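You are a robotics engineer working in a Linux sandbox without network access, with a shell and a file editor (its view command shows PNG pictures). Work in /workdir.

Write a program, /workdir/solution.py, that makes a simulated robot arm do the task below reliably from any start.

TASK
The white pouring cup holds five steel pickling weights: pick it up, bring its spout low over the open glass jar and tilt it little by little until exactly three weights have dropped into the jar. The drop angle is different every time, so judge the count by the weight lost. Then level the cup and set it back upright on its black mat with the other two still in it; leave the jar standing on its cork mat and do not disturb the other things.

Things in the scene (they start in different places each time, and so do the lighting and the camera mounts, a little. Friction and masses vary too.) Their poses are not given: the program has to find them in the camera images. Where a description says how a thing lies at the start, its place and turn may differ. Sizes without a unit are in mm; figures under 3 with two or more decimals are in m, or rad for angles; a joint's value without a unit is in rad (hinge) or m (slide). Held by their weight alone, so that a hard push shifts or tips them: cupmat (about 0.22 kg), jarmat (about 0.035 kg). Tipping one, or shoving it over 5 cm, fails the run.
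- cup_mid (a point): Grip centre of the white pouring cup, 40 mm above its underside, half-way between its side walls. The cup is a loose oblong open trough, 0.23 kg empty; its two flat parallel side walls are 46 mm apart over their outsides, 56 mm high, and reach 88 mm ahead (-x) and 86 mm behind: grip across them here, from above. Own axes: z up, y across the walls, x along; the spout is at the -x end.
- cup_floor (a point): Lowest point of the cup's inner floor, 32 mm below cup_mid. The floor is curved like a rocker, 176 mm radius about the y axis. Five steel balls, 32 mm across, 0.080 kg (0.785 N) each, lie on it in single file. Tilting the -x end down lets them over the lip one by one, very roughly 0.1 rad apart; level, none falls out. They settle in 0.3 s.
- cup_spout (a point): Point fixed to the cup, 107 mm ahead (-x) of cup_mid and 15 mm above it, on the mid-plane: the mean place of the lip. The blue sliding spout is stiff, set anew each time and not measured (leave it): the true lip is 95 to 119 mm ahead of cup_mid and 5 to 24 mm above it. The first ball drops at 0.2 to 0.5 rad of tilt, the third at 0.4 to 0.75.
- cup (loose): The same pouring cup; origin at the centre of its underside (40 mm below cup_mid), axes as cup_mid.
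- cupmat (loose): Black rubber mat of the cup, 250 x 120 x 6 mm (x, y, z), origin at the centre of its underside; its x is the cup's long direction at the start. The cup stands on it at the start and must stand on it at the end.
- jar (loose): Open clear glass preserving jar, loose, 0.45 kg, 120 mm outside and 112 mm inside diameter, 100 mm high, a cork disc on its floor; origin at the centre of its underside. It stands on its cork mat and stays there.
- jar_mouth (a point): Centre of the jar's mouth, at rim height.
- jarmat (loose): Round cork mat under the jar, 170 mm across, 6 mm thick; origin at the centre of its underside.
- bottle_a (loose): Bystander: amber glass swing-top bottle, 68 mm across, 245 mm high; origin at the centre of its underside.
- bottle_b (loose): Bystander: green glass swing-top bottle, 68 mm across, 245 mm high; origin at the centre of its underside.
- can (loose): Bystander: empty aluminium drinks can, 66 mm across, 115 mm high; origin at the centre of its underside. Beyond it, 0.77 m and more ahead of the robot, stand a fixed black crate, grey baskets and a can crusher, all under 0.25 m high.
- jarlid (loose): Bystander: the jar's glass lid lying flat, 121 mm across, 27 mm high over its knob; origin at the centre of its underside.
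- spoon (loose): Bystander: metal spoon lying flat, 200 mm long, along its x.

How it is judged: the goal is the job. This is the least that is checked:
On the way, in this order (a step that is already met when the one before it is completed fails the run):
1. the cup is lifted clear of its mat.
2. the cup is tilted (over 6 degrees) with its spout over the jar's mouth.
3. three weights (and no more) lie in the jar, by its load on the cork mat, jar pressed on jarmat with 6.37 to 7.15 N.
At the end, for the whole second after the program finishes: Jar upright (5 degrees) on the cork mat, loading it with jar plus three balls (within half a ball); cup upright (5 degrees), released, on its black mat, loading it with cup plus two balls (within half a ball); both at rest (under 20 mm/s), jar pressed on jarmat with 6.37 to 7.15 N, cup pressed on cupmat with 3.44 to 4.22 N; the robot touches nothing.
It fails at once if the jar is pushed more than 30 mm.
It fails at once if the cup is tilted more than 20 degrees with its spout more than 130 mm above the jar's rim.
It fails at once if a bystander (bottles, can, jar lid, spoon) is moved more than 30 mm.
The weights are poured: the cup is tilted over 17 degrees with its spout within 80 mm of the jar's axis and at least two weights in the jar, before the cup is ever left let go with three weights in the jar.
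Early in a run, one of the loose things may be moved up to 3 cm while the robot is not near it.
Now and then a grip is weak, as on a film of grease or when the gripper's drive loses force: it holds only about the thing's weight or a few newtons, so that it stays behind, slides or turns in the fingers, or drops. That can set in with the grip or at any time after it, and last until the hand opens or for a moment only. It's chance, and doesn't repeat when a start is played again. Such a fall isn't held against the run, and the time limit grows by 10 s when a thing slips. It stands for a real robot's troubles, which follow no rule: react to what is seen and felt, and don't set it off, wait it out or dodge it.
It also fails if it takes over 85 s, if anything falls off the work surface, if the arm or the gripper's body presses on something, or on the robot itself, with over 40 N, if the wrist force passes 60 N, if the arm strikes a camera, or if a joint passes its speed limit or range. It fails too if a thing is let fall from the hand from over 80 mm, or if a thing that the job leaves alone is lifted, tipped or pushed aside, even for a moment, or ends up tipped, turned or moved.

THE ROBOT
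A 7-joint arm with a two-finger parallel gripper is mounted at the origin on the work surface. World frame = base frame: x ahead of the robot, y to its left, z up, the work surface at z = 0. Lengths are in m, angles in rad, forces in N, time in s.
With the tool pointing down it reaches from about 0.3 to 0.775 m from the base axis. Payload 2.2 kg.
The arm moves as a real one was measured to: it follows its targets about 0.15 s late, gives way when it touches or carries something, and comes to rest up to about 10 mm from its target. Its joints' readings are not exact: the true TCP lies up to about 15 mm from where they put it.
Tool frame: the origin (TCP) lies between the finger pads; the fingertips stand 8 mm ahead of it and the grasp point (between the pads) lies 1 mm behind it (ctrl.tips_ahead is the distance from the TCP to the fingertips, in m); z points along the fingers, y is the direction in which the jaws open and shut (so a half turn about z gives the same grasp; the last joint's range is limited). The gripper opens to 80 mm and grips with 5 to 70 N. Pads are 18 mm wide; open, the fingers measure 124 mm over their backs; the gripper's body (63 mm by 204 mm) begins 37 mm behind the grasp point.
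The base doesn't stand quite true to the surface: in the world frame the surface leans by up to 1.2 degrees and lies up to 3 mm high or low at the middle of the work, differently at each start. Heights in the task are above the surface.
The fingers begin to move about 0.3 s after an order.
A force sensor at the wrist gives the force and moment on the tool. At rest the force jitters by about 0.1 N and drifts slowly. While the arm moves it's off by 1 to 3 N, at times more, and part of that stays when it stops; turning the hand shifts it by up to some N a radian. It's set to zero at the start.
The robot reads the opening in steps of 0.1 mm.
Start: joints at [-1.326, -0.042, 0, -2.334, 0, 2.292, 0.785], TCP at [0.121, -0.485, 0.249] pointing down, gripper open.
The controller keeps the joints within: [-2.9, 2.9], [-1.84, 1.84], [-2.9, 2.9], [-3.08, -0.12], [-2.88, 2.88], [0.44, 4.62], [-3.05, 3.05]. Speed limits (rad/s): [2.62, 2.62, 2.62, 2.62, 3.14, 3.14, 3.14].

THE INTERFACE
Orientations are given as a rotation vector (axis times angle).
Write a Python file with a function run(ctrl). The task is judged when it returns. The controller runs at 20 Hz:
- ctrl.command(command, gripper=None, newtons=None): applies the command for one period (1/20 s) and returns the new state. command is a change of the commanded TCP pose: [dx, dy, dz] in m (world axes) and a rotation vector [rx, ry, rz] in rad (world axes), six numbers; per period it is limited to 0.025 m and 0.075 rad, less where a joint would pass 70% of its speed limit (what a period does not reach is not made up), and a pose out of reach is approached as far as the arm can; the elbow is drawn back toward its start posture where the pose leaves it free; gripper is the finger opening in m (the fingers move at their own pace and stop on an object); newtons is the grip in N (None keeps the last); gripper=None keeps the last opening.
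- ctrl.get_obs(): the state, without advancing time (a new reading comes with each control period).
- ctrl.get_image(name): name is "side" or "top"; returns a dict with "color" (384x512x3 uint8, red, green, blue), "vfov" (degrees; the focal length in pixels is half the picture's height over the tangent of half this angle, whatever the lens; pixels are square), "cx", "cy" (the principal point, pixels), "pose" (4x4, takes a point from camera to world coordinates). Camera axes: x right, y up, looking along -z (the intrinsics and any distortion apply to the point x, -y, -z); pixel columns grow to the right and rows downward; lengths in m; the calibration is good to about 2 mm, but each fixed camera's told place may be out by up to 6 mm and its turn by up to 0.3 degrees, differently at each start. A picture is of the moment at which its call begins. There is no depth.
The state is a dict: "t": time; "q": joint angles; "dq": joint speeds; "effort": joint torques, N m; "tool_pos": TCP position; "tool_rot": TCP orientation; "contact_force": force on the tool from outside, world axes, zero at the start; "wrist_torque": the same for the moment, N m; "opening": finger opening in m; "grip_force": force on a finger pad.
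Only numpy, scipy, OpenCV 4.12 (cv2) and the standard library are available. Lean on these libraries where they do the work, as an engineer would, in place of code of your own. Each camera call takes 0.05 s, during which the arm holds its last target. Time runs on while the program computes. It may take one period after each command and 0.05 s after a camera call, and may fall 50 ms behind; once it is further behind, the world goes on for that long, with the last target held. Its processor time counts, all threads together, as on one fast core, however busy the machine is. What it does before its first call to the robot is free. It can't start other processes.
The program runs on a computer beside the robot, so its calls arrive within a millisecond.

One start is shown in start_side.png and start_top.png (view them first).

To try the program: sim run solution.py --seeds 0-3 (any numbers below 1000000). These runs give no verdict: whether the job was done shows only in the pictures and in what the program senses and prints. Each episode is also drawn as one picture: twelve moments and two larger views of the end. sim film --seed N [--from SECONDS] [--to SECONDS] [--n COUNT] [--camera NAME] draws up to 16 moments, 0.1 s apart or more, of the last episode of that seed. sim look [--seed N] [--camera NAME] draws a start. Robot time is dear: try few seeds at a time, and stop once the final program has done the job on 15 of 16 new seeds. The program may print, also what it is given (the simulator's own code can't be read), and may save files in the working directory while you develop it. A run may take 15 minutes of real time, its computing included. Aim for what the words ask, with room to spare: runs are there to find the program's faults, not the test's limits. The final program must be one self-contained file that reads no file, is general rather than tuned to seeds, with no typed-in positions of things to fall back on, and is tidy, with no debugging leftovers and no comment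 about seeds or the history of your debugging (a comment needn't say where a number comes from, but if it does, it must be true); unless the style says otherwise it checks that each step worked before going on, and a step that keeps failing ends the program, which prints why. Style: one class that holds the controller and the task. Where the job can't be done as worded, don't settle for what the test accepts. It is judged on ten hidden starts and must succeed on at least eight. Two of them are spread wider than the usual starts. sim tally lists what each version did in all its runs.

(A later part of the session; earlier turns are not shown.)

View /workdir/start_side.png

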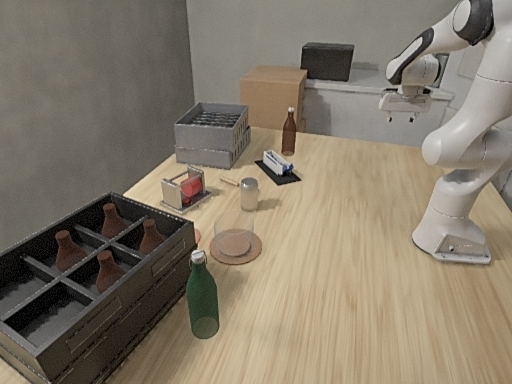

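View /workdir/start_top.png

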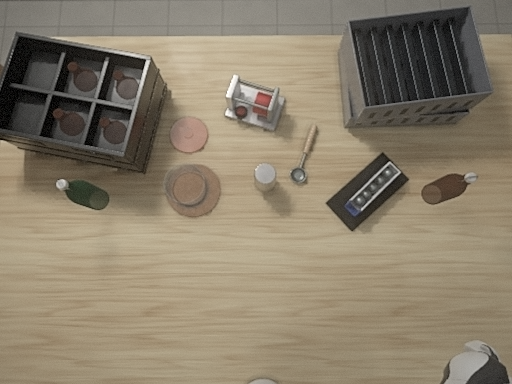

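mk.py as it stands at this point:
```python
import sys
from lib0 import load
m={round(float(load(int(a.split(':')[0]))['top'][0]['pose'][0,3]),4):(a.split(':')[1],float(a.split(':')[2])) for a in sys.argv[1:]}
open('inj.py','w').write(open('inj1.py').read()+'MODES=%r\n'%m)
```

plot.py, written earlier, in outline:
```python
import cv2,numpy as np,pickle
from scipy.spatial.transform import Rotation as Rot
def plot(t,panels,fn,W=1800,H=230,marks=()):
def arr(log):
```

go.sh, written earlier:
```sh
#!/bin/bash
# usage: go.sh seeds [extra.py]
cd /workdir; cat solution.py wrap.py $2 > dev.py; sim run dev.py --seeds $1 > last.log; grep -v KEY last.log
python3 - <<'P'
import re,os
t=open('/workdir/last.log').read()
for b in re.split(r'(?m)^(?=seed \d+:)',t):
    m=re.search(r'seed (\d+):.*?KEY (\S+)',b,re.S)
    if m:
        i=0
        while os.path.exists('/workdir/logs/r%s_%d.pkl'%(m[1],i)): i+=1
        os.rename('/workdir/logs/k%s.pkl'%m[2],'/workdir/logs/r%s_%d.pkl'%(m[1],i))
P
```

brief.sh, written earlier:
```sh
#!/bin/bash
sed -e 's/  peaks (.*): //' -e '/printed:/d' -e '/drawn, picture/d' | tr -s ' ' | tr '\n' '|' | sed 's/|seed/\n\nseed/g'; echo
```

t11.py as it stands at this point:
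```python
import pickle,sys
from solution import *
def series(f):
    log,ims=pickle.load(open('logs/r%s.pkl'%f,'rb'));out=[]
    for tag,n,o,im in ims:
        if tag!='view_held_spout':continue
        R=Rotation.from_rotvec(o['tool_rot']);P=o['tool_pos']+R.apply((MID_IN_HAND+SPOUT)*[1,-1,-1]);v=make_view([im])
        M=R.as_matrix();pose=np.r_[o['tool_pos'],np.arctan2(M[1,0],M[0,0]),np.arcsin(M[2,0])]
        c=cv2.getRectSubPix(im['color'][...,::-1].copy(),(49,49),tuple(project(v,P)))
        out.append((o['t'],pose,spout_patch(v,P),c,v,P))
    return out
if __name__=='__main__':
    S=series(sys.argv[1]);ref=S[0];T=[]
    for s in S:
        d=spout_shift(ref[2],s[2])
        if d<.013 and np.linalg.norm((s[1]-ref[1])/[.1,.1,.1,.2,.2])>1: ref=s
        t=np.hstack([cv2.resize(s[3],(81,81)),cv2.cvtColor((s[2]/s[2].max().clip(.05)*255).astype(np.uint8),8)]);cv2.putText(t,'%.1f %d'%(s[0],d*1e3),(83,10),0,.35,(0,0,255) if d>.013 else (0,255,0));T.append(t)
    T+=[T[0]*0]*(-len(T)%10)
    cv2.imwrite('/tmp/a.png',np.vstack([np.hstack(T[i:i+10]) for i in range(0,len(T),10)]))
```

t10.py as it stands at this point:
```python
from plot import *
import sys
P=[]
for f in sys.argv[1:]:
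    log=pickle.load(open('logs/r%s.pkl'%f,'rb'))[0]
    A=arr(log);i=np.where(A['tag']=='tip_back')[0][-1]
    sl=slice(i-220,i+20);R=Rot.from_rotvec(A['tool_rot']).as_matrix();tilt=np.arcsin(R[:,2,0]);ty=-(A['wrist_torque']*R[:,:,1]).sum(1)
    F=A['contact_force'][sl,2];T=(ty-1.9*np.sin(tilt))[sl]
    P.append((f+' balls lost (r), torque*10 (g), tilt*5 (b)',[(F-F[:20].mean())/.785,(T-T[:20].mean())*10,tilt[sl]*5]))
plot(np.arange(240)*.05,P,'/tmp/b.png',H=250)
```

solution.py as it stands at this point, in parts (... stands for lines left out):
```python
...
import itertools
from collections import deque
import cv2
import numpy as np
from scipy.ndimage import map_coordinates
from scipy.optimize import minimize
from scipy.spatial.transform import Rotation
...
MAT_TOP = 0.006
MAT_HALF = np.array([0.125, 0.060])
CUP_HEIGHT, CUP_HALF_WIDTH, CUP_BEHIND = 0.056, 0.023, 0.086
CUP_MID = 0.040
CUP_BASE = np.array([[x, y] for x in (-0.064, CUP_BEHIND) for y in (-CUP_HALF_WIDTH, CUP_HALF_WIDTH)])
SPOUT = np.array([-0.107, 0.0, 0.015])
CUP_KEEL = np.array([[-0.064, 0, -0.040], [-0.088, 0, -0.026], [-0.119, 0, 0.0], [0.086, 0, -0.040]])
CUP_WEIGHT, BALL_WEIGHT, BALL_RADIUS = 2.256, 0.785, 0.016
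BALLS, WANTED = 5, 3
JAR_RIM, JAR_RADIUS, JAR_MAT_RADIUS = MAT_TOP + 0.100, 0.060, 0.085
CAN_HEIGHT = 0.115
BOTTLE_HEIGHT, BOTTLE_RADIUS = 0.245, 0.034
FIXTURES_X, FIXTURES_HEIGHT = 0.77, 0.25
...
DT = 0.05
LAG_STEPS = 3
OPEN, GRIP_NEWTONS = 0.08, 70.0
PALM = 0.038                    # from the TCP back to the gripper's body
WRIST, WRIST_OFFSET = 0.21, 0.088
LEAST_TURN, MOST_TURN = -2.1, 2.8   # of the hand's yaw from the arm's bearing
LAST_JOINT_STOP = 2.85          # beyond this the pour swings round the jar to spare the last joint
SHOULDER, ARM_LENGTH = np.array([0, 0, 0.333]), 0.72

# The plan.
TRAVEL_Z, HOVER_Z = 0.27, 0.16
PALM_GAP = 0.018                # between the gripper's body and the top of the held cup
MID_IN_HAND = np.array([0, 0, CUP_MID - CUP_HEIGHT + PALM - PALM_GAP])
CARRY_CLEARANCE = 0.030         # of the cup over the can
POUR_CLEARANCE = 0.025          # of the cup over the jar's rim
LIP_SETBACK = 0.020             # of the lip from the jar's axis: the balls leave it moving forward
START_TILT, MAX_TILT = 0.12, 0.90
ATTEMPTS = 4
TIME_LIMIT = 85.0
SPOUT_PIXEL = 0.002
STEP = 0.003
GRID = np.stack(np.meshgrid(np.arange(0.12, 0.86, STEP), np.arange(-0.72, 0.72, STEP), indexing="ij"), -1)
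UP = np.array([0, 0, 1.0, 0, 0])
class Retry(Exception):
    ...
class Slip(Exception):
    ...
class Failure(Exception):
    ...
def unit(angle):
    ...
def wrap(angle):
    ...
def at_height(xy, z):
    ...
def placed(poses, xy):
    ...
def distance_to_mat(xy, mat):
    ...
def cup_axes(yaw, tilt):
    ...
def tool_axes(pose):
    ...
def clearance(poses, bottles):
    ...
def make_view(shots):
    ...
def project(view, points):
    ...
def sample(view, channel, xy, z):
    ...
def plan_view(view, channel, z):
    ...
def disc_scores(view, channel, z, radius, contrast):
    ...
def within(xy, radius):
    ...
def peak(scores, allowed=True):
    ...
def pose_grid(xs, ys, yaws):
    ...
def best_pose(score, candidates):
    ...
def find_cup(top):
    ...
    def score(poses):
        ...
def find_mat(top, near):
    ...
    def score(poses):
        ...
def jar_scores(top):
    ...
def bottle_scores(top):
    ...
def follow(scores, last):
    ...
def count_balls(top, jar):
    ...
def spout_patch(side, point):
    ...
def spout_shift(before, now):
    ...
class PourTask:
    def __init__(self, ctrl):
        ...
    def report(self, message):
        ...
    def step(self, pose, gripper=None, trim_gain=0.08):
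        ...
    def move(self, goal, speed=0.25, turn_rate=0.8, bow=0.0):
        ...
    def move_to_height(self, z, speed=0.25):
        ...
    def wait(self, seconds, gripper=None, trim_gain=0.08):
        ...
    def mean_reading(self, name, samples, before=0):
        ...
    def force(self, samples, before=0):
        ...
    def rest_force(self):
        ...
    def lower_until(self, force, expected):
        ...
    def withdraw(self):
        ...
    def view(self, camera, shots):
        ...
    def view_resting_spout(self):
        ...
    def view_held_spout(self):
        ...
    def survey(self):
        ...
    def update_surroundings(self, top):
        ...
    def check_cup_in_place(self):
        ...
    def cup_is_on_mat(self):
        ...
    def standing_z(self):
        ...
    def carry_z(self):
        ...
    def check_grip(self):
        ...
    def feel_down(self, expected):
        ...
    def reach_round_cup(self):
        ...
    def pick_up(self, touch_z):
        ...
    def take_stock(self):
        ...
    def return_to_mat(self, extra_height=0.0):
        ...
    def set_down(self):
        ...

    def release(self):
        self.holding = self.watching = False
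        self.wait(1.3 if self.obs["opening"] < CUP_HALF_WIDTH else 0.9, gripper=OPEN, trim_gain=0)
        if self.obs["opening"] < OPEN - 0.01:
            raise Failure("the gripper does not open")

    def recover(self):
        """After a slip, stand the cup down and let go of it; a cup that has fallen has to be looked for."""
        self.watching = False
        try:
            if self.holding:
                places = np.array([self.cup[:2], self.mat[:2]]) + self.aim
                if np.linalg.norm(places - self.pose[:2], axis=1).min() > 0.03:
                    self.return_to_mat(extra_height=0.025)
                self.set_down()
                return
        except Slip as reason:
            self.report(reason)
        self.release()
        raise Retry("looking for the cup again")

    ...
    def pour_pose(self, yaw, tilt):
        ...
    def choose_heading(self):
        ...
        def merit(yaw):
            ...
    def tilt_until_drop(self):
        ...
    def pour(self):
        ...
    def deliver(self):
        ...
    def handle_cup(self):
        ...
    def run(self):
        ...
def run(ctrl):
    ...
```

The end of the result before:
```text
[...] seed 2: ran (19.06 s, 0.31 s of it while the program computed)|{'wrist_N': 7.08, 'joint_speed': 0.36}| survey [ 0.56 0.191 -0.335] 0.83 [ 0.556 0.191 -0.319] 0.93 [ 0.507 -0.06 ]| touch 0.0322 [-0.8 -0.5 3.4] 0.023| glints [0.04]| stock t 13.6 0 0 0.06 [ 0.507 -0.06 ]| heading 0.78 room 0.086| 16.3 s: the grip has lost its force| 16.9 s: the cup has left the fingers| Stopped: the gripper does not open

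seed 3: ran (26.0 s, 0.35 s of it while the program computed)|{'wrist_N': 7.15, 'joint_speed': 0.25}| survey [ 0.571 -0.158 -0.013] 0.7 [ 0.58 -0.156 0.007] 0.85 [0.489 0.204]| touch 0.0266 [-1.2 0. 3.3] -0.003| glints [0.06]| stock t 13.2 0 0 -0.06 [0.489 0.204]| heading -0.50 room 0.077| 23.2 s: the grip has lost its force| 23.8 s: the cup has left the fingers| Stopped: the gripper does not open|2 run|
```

```bash
cd /workdir; python3 - <<'E'
s=open('solution.py').read()
i=s.index('        self.wait(1.3 if');j=s.index('    def recover')
s=s[:i]+'''        for _ in range(round(2.5 / DT)):
            self.step(self.pose, OPEN, trim_gain=0)
            if self.obs["opening"] > OPEN - 0.003:
                return
        raise Failure("the gripper does not open")

'''+s[j:]
open('solution.py','w').write(s)
E
sim film --seed 21 --from 28.2 --to 29.7 --n 12 --camera side; sim film --seed 2 --from 16.1 --to 17.6 --n 8 --camera side;  sim film --seed 3 --from 23 --to 24.5 --n 8 --camera side; ls -t pics | head -3
```

```text
picture: /workdir/pics/part_1_21.png
picture: /workdir/pics/part_2_2.png
picture: /workdir/pics/part_3_3.png
part_3_3.png
part_2_2.png
part_1_21.png
```

View /workdir/pics/part_1_21.png

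View /workdir/pics/part_2_2.png

View /workdir/pics/part_3_3.png

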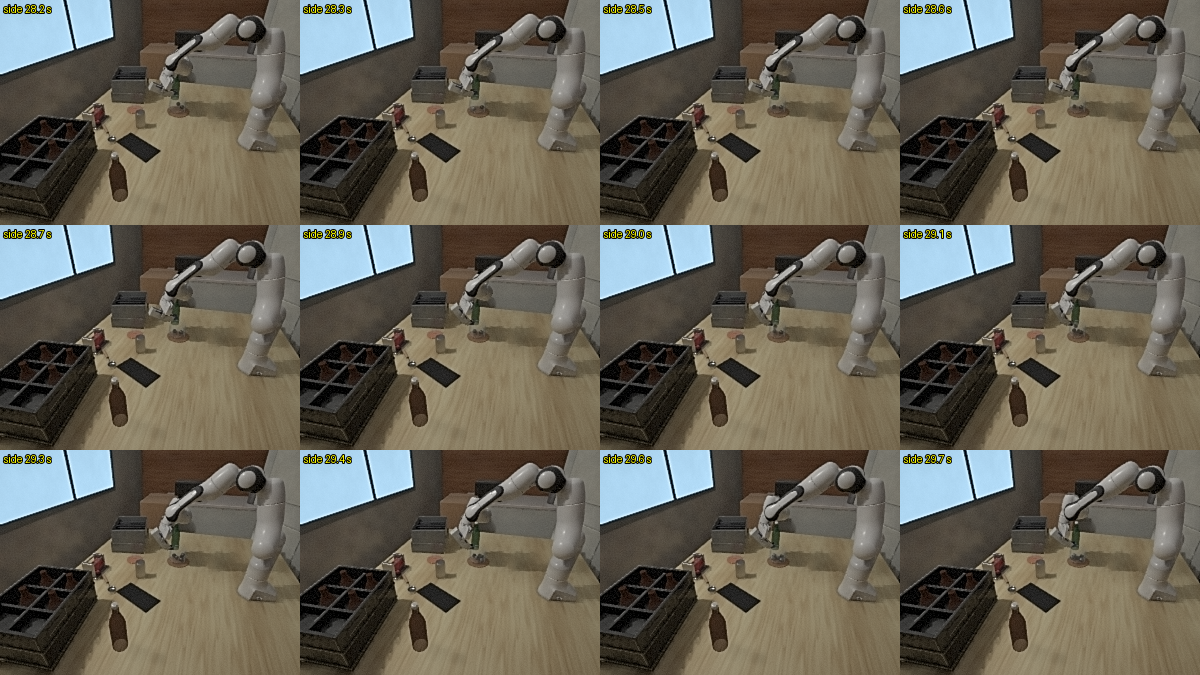

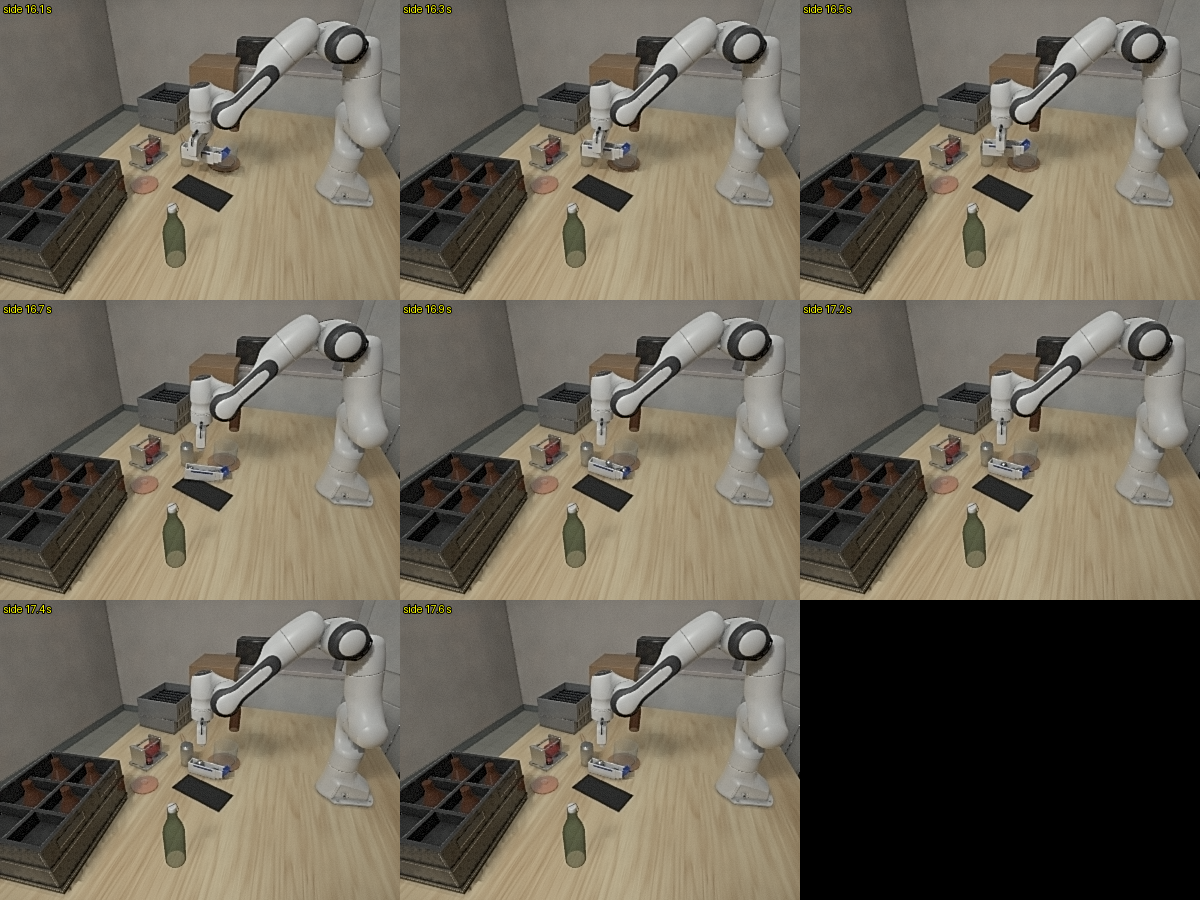

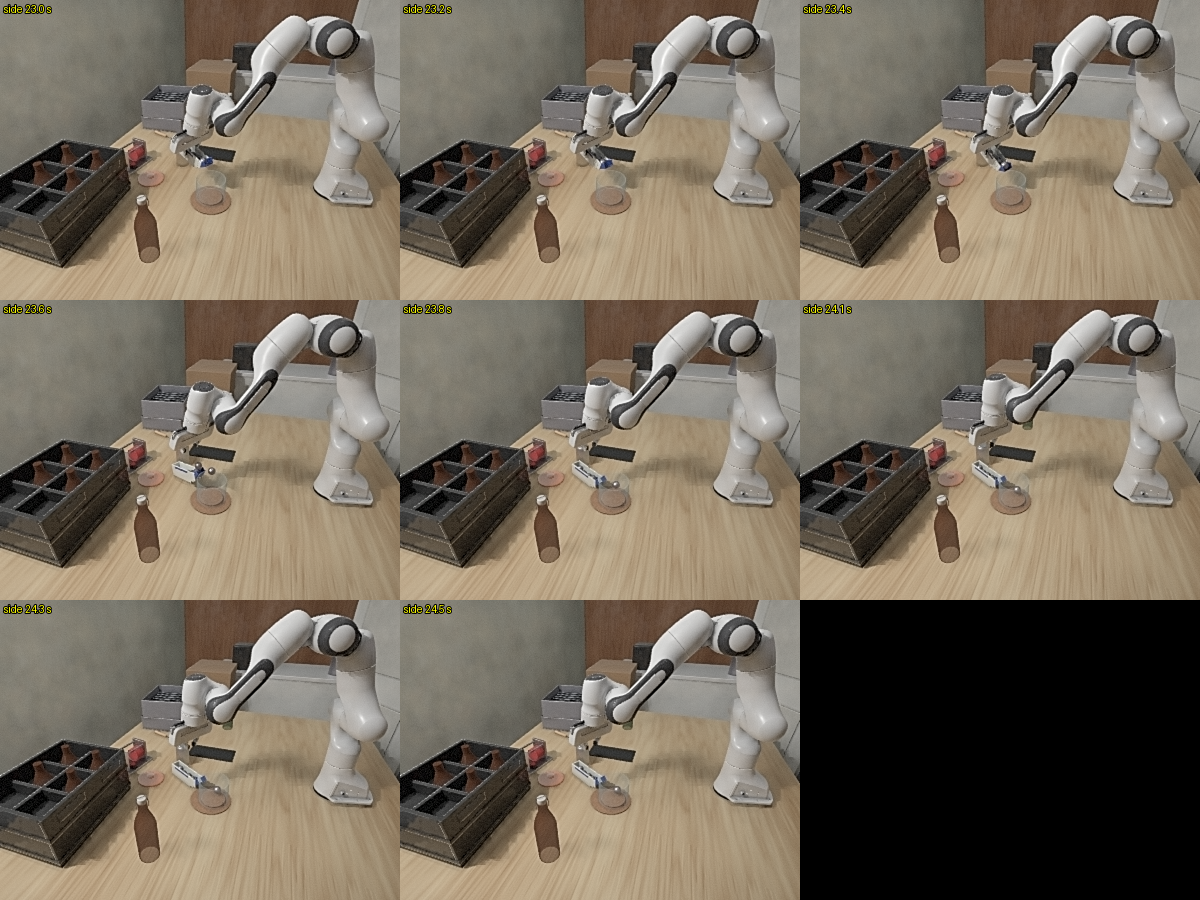

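```bash
cd /workdir; sed -i 's/^PALM_GAP = 0.018/PALM_GAP = 0.005/' solution.py; python3 mk.py 20:weak:19 21:weak:16 2:drop:4.7 3:drop:12; for s in 20-21 2-3; do ./go.sh $s inj.py | ./brief.sh; done
```

```text
seed 20: ran (55.92 s, 0.72 s of it while the program computed)|{'wrist_N': 7.16, 'joint_speed': 0.36}| survey [ 0.498 -0.272 0.165] 0.74 [ 0.5 -0.275 0.207] 0.61 [0.474 0.135]| touch 0.0337 [-1.8 0.9 6.3] -0.023| glints [0.03]| stock t 13.1 0 0 -0.14 [0.474 0.135]| heading -0.62 room 0.101| drop t 25.0 tilt 0.414 lost 1.16| 30.1 s: the grip has lost its force| down 0.0186 shifts 10| touch 0.0339 [-1.9 0.3 5.7] -0.013| glints [0.46, 0.45, 0.42, 0.38, 0.37, 0.05]| stock t 44.1 1 5 4.98 [0.474 0.135]| down -0.0036 shifts 10| glints [0.5, 0.48, 0.43, 0.42, 0.27, 0.05]| survey [ 0.508 -0.273 0.212] 0.52 [ 0.5 -0.275 0.205] 0.6 [0.474 0.135]| Stopped: 5 weights were counted out, but 5 are seen in the jar

seed 21: stopped at 95.01 s: out of time (95.01 s, 0.59 s of it while the program computed)|{'wrist_N': 8.18, 'joint_speed': 0.38}| survey [ 0.633 0.219 -0.363] 0.82 [ 0.631 0.225 -0.462] 0.73 [ 0.48 -0.237]| touch 0.0313 [-1.3 -0.7 4. ] -0.007| glints [0.03]| stock t 13.7 0 0 -0.01 [ 0.48 -0.237]| heading 0.44 room 0.052| 25.2 s: the cup has slid or turned in the fingers| down 0.0060 shifts 16| touch 0.0312 [-1.6 -0.6 5.9] -0.011| glints [0.05]| stock t 39.4 0 0 -0.01 [ 0.48 -0.237]| heading 0.44 room 0.054| 51.5 s: the cup has slid or turned in the fingers| down -0.0035 shifts 20| touch 0.0311 [-2.2 -0.4 7.7] -0.021| glints [0.04]| stock t 66.1 0 0 0.07 [ 0.48 -0.237]| heading 0.44 room 0.054| drop t 81.0 tilt 0.552 82.3 s: the cup has slid or turned in the fingers| down -0.0034 shifts 20| touch 0.0311 [-1.8 -0.4 7.2] -0.02|2 run|
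seed 2: stopped at 85.00 s: out of time (85.0 s, 1.05 s of it while the program computed)|{'wrist_N': 8.84, 'joint_speed': 0.38}| survey [ 0.56 0.191 -0.335] 0.83 [ 0.556 0.191 -0.319] 0.93 [ 0.507 -0.06 ]| touch 0.0322 [-0.7 -0.6 4. ] 0.023| glints [0.03]| stock t 13.5 0 0 0.14 [ 0.507 -0.06 ]| heading 0.78 room 0.086| 16.2 s: the grip has lost its force| 16.8 s: the cup has left the fingers| 17.9 s: looking for the cup again| glints [0.06]| survey [ 0.576 0.024 -0.521] 0.77 [ 0.556 0.191 -0.324] 0.91 [ 0.507 -0.063]| touch 0.0947 [0.9 1.6 7.7] -0.06| 26.1 s: the hand is blocked above the cup; shifting sideways| touch 0.0964 [1. 1. 6.9] -0.058| 29.1 s: the hand is blocked above the cup; shifting sideways| touch 0.0945 [0.3 1.9 6.5] -0.068| 32.1 s: the hand is blocked above the cup; shifting sideways| 33.3 s: the hand cannot get round the cup| glints [0.03]| survey [ 0.576 0.024 -0.52 ] 0.77 [ 0.556 0.191 -0.324] 0.92 [ 0.486 -0.102]| touch 0.0238 [-1.2 0.2 3.4] 0.011| glints [0.02]| stock t 49.8 0 0 -0.08 [ 0.48 -0.102]| heading 0.69 room 0.093| drop t 63.8 tilt 0.528 lost 2.12| drop t 74.0 tilt 0.706 lost 1.86| glints [0.58, 0.54, 0.51, 0.46, 0.02]| stock t 81.1 4 4 4.04 [ 0.477 -0.108]

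seed 3: ran (72.23 s, 1.07 s of it while the program computed)|{'wrist_N': 7.61, 'joint_speed': 0.31}| survey [ 0.571 -0.158 -0.013] 0.7 [ 0.58 -0.156 0.007] 0.85 [0.489 0.204]| touch 0.0266 [-1.2 0.1 3.2] -0.007| glints [0.05]| stock t 13.0 0 0 -0.05 [0.489 0.204]| heading -0.50 room 0.074| 23.1 s: the grip has lost its force| 23.6 s: the cup has left the fingers| 24.7 s: looking for the cup again| glints [0.51, 0.04]| survey [ 0.636 0.113 -0.708] 0.61 [ 0.58 -0.156 0.007] 0.83 [0.483 0.21 ]| touch 0.0245 [-2. -0.3 6. ] 0.032| glints [0.08]| stock t 40.9 0 0 1.88 [0.483 0.21 ]| 40.9 s: the load is not that of the cup with its weights| down -0.0094 shifts 8| touch 0.0244 [-2.3 -0.2 6.4] 0.026| glints [0.05]| stock t 49.6 0 0 2.27 [0.483 0.21 ]| 49.6 s: the load is not that of the cup with its weights| down -0.0093 shifts 8| touch 0.0244 [-2.6 -0.2 6.9] 0.027| glints [0.11]| stock t 58.5 0 0 1.93 [0.483 0.21 ]| 58.5 s: the load is not that of the cup with its weights| down -0.0043 shifts 8| touch 0.0244 [-2.6 -0. 6.9] 0.021| glints [0.13]| stock t 67.2 0 0 2.04 [0.447 0.213]| 67.2 s: the load is not that of the cup with its weights| down -0.0091 shifts 8| touch 0.0243 [-2.6 -0.2 6.7] 0.029| Stopped: the cup keeps slipping|2 run|
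```

```bash
cd /workdir; sed -i 's/^PALM_GAP = 0.005/PALM_GAP = 0.018/' solution.py; ls logs | tr '\n' ' '; cat > exp.py <<'E'
def _pour(self):
    self.watching=False
    self.move_to_height(self.carry_z(), speed=0.15)
    yaw = self.choose_heading()
    self.move(np.r_[self.pour_pose(yaw, 0.0)[:2], self.carry_z(), yaw, 0], speed=0.2)
    AMP=.13
    self.move(self.pour_pose(yaw, .38)-[0,0,0,0,AMP], turn_rate=0.25)
    self.wait(.5)
    ref=self.rest_force();tot=0;out=[]
    for peak_ in np.arange(.40,.9,.025):
        a=self.pose;b=self.pour_pose(yaw,peak_);mx=0
        for u in (1-np.cos(np.linspace(0,np.pi,8)[1:]))/2: self.step(a+(b-a)*u,trim_gain=0)
        self.step(b,trim_gain=0)
        for u in (1-np.cos(np.linspace(0,np.pi,7)[1:]))/2: self.step(b-np.array([0,0,0,0,AMP])*u,trim_gain=0)
        self.wait(.9,trim_gain=0)
        tl=[np.arcsin(Rotation.from_rotvec(o['tool_rot']).as_matrix()[2,0]) for o in self.history[-32:]]
        f=self.force(8);d=(f-ref)/BALL_WEIGHT;ref=f;tot+=round(d)
        out.append('%.3f/%.2f:%s'%(max(tl),tl[-1],('%.2f'%d) if abs(d)<.5 else '**%.2f**'%d))
        if tot>=4: break
    print(' '.join(out))
    raise Failure('experiment over')
PourTask.pour=_pour
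E
./go.sh 2-3 exp.py | ./brief.sh; ./go.sh 12-13 exp.py | ./brief.sh
```

```text
e0.3702.pkl e0.3762.pkl r0_0.pkl r10_0.pkl r11_0.pkl r12_0.pkl r13_0.pkl r14_0.pkl r15_0.pkl r19_0.pkl r1_0.pkl r20_0.pkl r20_1.pkl r21_0.pkl r21_1.pkl r2_0.pkl r2_1.pkl r2_2.pkl r3_0.pkl r3_1.pkl r3_2.pkl r4_0.pkl r5_0.pkl r6_0.pkl r7_0.pkl r8_0.pkl r9_0.pkl seed 2: ran (43.66 s, 0.36 s of it while the program computed)|{'wrist_N': 7.2, 'joint_speed': 0.4}| survey [ 0.56 0.191 -0.335] 0.83 [ 0.556 0.191 -0.319] 0.93 [ 0.507 -0.06 ]| touch 0.0322 [-0.9 -0.6 4. ] 0.024| glints [0.03]| stock t 13.7 0 0 0.21 [ 0.507 -0.06 ]| heading 0.78 room 0.086| 0.396/0.31:0.11 0.422/0.34:0.09 0.448/0.36:0.12 0.474/0.39:**0.91** 0.501/0.41:0.04 0.527/0.43:-0.02 0.552/0.46:-0.11 0.577/0.48:**0.99** 0.602/0.51:**0.96** 0.626/0.53:-0.06 0.647/0.56:0.07 0.668/0.58:0.00 0.691/0.61:-0.09 0.714/0.63:**1.19**| Stopped: experiment over

seed 3: ran (43.33 s, 0.33 s of it while the program computed)|{'wrist_N': 7.17, 'joint_speed': 0.39}| survey [ 0.571 -0.158 -0.013] 0.7 [ 0.58 -0.156 0.007] 0.85 [0.489 0.204]| touch 0.0266 [-1.2 0.1 3.2] -0.007| glints [0.03]| stock t 13.2 0 0 -0.05 [0.489 0.204]| heading -0.50 room 0.077| 0.396/0.32:0.03 0.423/0.34:0.18 0.449/0.36:-0.14 0.476/0.39:0.01 0.502/0.41:**0.81** 0.529/0.44:0.09 0.555/0.46:0.08 0.580/0.49:-0.12 0.605/0.51:**1.10** 0.630/0.54:**1.20** 0.654/0.56:-0.01 0.675/0.59:0.04 0.696/0.61:-0.13 0.719/0.64:**1.06**| Stopped: experiment over|2 run|
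seed 12: ran (44.76 s, 0.31 s of it while the program computed)|{'wrist_N': 7.19, 'joint_speed': 0.33}| survey [ 0.603 -0.292 -0.106] 0.84 [ 0.596 -0.282 -0.037] 0.9 [0.54 0.15]| touch 0.0363 [-1.7 0.7 6.1] -0.024| glints [0.05]| stock t 12.8 0 0 -0.22 [0.54 0.15]| heading -0.73 room 0.051| 0.397/0.32:-0.27 0.423/0.34:0.13 0.450/0.37:-0.27 0.476/0.39:0.32 0.502/0.42:-0.12 0.528/0.44:0.27 0.554/0.46:**0.56** 0.580/0.49:**1.41** 0.606/0.51:-0.28 0.631/0.54:0.11 0.655/0.56:**1.13** 0.678/0.59:0.09 0.699/0.61:-0.26 0.721/0.64:0.19 0.745/0.67:**0.74**| Stopped: experiment over

seed 13: ran (48.48 s, 0.38 s of it while the program computed)|{'wrist_N': 7.21, 'joint_speed': 0.4}| survey [ 0.523 -0.165 -0.365] 0.75 [ 0.514 -0.159 -0.281] 0.77 [0.501 0.117]| touch 0.0301 [-1.9 0.8 6. ] -0.035| 11.0 s: the grip has lost its force| down -0.0051 shifts 0| touch 0.0302 [-1.8 0.5 6.4] -0.021| glints [0.03]| stock t 18.8 0 0 0.11 [0.501 0.117]| heading -0.67 room 0.083| 0.396/0.31:0.10 0.423/0.34:0.31 0.449/0.36:-0.44 0.475/0.39:0.22 0.501/0.41:0.01 0.527/0.43:0.09 0.553/0.46:**0.89** 0.579/0.48:**0.98** 0.604/0.51:-0.03 0.628/0.53:**0.94** 0.650/0.56:-0.04 0.671/0.58:-0.14 0.694/0.61:0.22 0.718/0.64:**1.11**| Stopped: experiment over|2 run|
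```

```bash
cd /workdir; cat > t15.py <<'E'
from plot import *
import sys
P=[]
for f in ('2_3','3_3','12_1','13_1'):
    log=pickle.load(open('logs/r%s.pkl'%f,'rb'))[0]
    A=arr(log);n=len(log);k=14 if f in('2_3','3_3','13_1') else 15
    sl=slice(n-32*12,n);R=Rot.from_rotvec(A['tool_rot']).as_matrix();tilt=np.arcsin(R[:,2,0])
    F=A['contact_force'][:,2]/.785
    P.append((f+' balls (r), tilt*10 (g)',[F[sl]-F[n-32*k-10:n-32*k].mean(),tilt[sl]*10-4]))
    M=F[n-32*k:].reshape(k,32);lev=M[:,22:].mean(1);cnt=np.round(lev-lev[:3].mean());res=M-cnt[:,None]
    same=np.r_[True,np.diff(cnt)==0]
    print(f,'sd by phase',res[same].std(0).round(2)[::2],'\n mean',(res[same].mean(0)-res[same][:,24:].mean()).round(2)[::2]);print('  windows',[(a,round(res[same][:,a:].mean(1).std(),3)) for a in (0,12,16,20,24,28)], 'resid',(res[:,20:].mean(1)-res[:,20:].mean()).round(2))
plot(np.arange(32*12)*.05,P,'/tmp/b.png',H=300)
E
python3 t15.py; sed -i 's/MID_IN_HAND+SPOUT/MID_IN_HAND+SPOUT+[0,0,float(sys.argv[2]) if len(sys.argv)>2 else 0]/' t11.py; python3 t11.py 21_1 0.013; python3 -c "
import cv2;a=cv2.imread('/tmp/a.png');cv2.imwrite('/tmp/a.png',a[:81*9])"
```

View /tmp/b.png

View /tmp/a.png

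```text
2_3 sd by phase [0.14 0.13 0.31 0.79 0.8  0.19 0.62 0.44 0.56 0.33 0.24 0.16 0.21 0.16
 0.09 0.2 ] 
 mean [-0.02  0.07  0.44  0.3  -0.38 -0.65 -0.51 -0.1   0.6  -0.17  0.21 -0.02
 -0.14 -0.05  0.06  0.04]
  windows [(0, np.float64(0.116)), (12, np.float64(0.108)), (16, np.float64(0.079)), (20, np.float64(0.08)), (24, np.float64(0.093)), (28, np.float64(0.098))] resid [ 0.01  0.09  0.13  0.04  0.07  0.08 -0.01 -0.   -0.07 -0.06 -0.05 -0.08
 -0.12 -0.02]
3_3 sd by phase [0.15 0.2  0.47 0.67 0.65 0.63 0.26 0.76 0.45 0.38 0.33 0.24 0.17 0.14
 0.17 0.19] 
 mean [ 0.03  0.07  0.57  0.87 -0.4  -0.96 -0.74 -0.02  0.72 -0.16  0.01  0.15
 -0.   -0.05  0.05 -0.02]
  windows [(0, np.float64(0.143)), (12, np.float64(0.095)), (16, np.float64(0.116)), (20, np.float64(0.105)), (24, np.float64(0.102)), (28, np.float64(0.111))] resid [-0.09  0.12  0.04 -0.03 -0.22 -0.09 -0.05 -0.18 -0.03  0.09  0.14  0.11
  0.11  0.09]
12_1 sd by phase [0.09 0.13 0.37 0.54 0.61 0.37 0.46 0.61 0.48 0.34 0.33 0.18 0.17 0.25
 0.18 0.21] 
 mean [-0.02 -0.09  0.2   0.77 -0.24 -0.94 -0.3   0.12  0.66  0.03 -0.03 -0.11
  0.08 -0.04 -0.04  0.01]
  windows [(0, np.float64(0.065)), (12, np.float64(0.128)), (16, np.float64(0.124)), (20, np.float64(0.127)), (24, np.float64(0.144)), (28, np.float64(0.155))] resid [-0.08 -0.03 -0.26 -0.05  0.01  0.15 -0.22  0.14 -0.1   0.1   0.08  0.12
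  0.04  0.2  -0.08]
13_1 sd by phase [0.19 0.12 0.45 0.55 0.45 0.34 0.53 0.68 0.47 0.65 0.26 0.25 0.13 0.24
 0.14 0.22] 
 mean [-0.05 -0.    0.5   0.35 -0.6  -0.91 -0.57 -0.13  0.39 -0.35  0.31  0.14
 -0.06 -0.08  0.03  0.  ]
  windows [(0, np.float64(0.117)), (12, np.float64(0.155)), (16, np.float64(0.129)), (20, np.float64(0.125)), (24, np.float64(0.141)), (28, np.float64(0.142))] resid [-0.01  0.22 -0.1   0.02  0.05  0.16  0.03 -0.07  0.06 -0.06 -0.05 -0.24
 -0.07  0.06]
```

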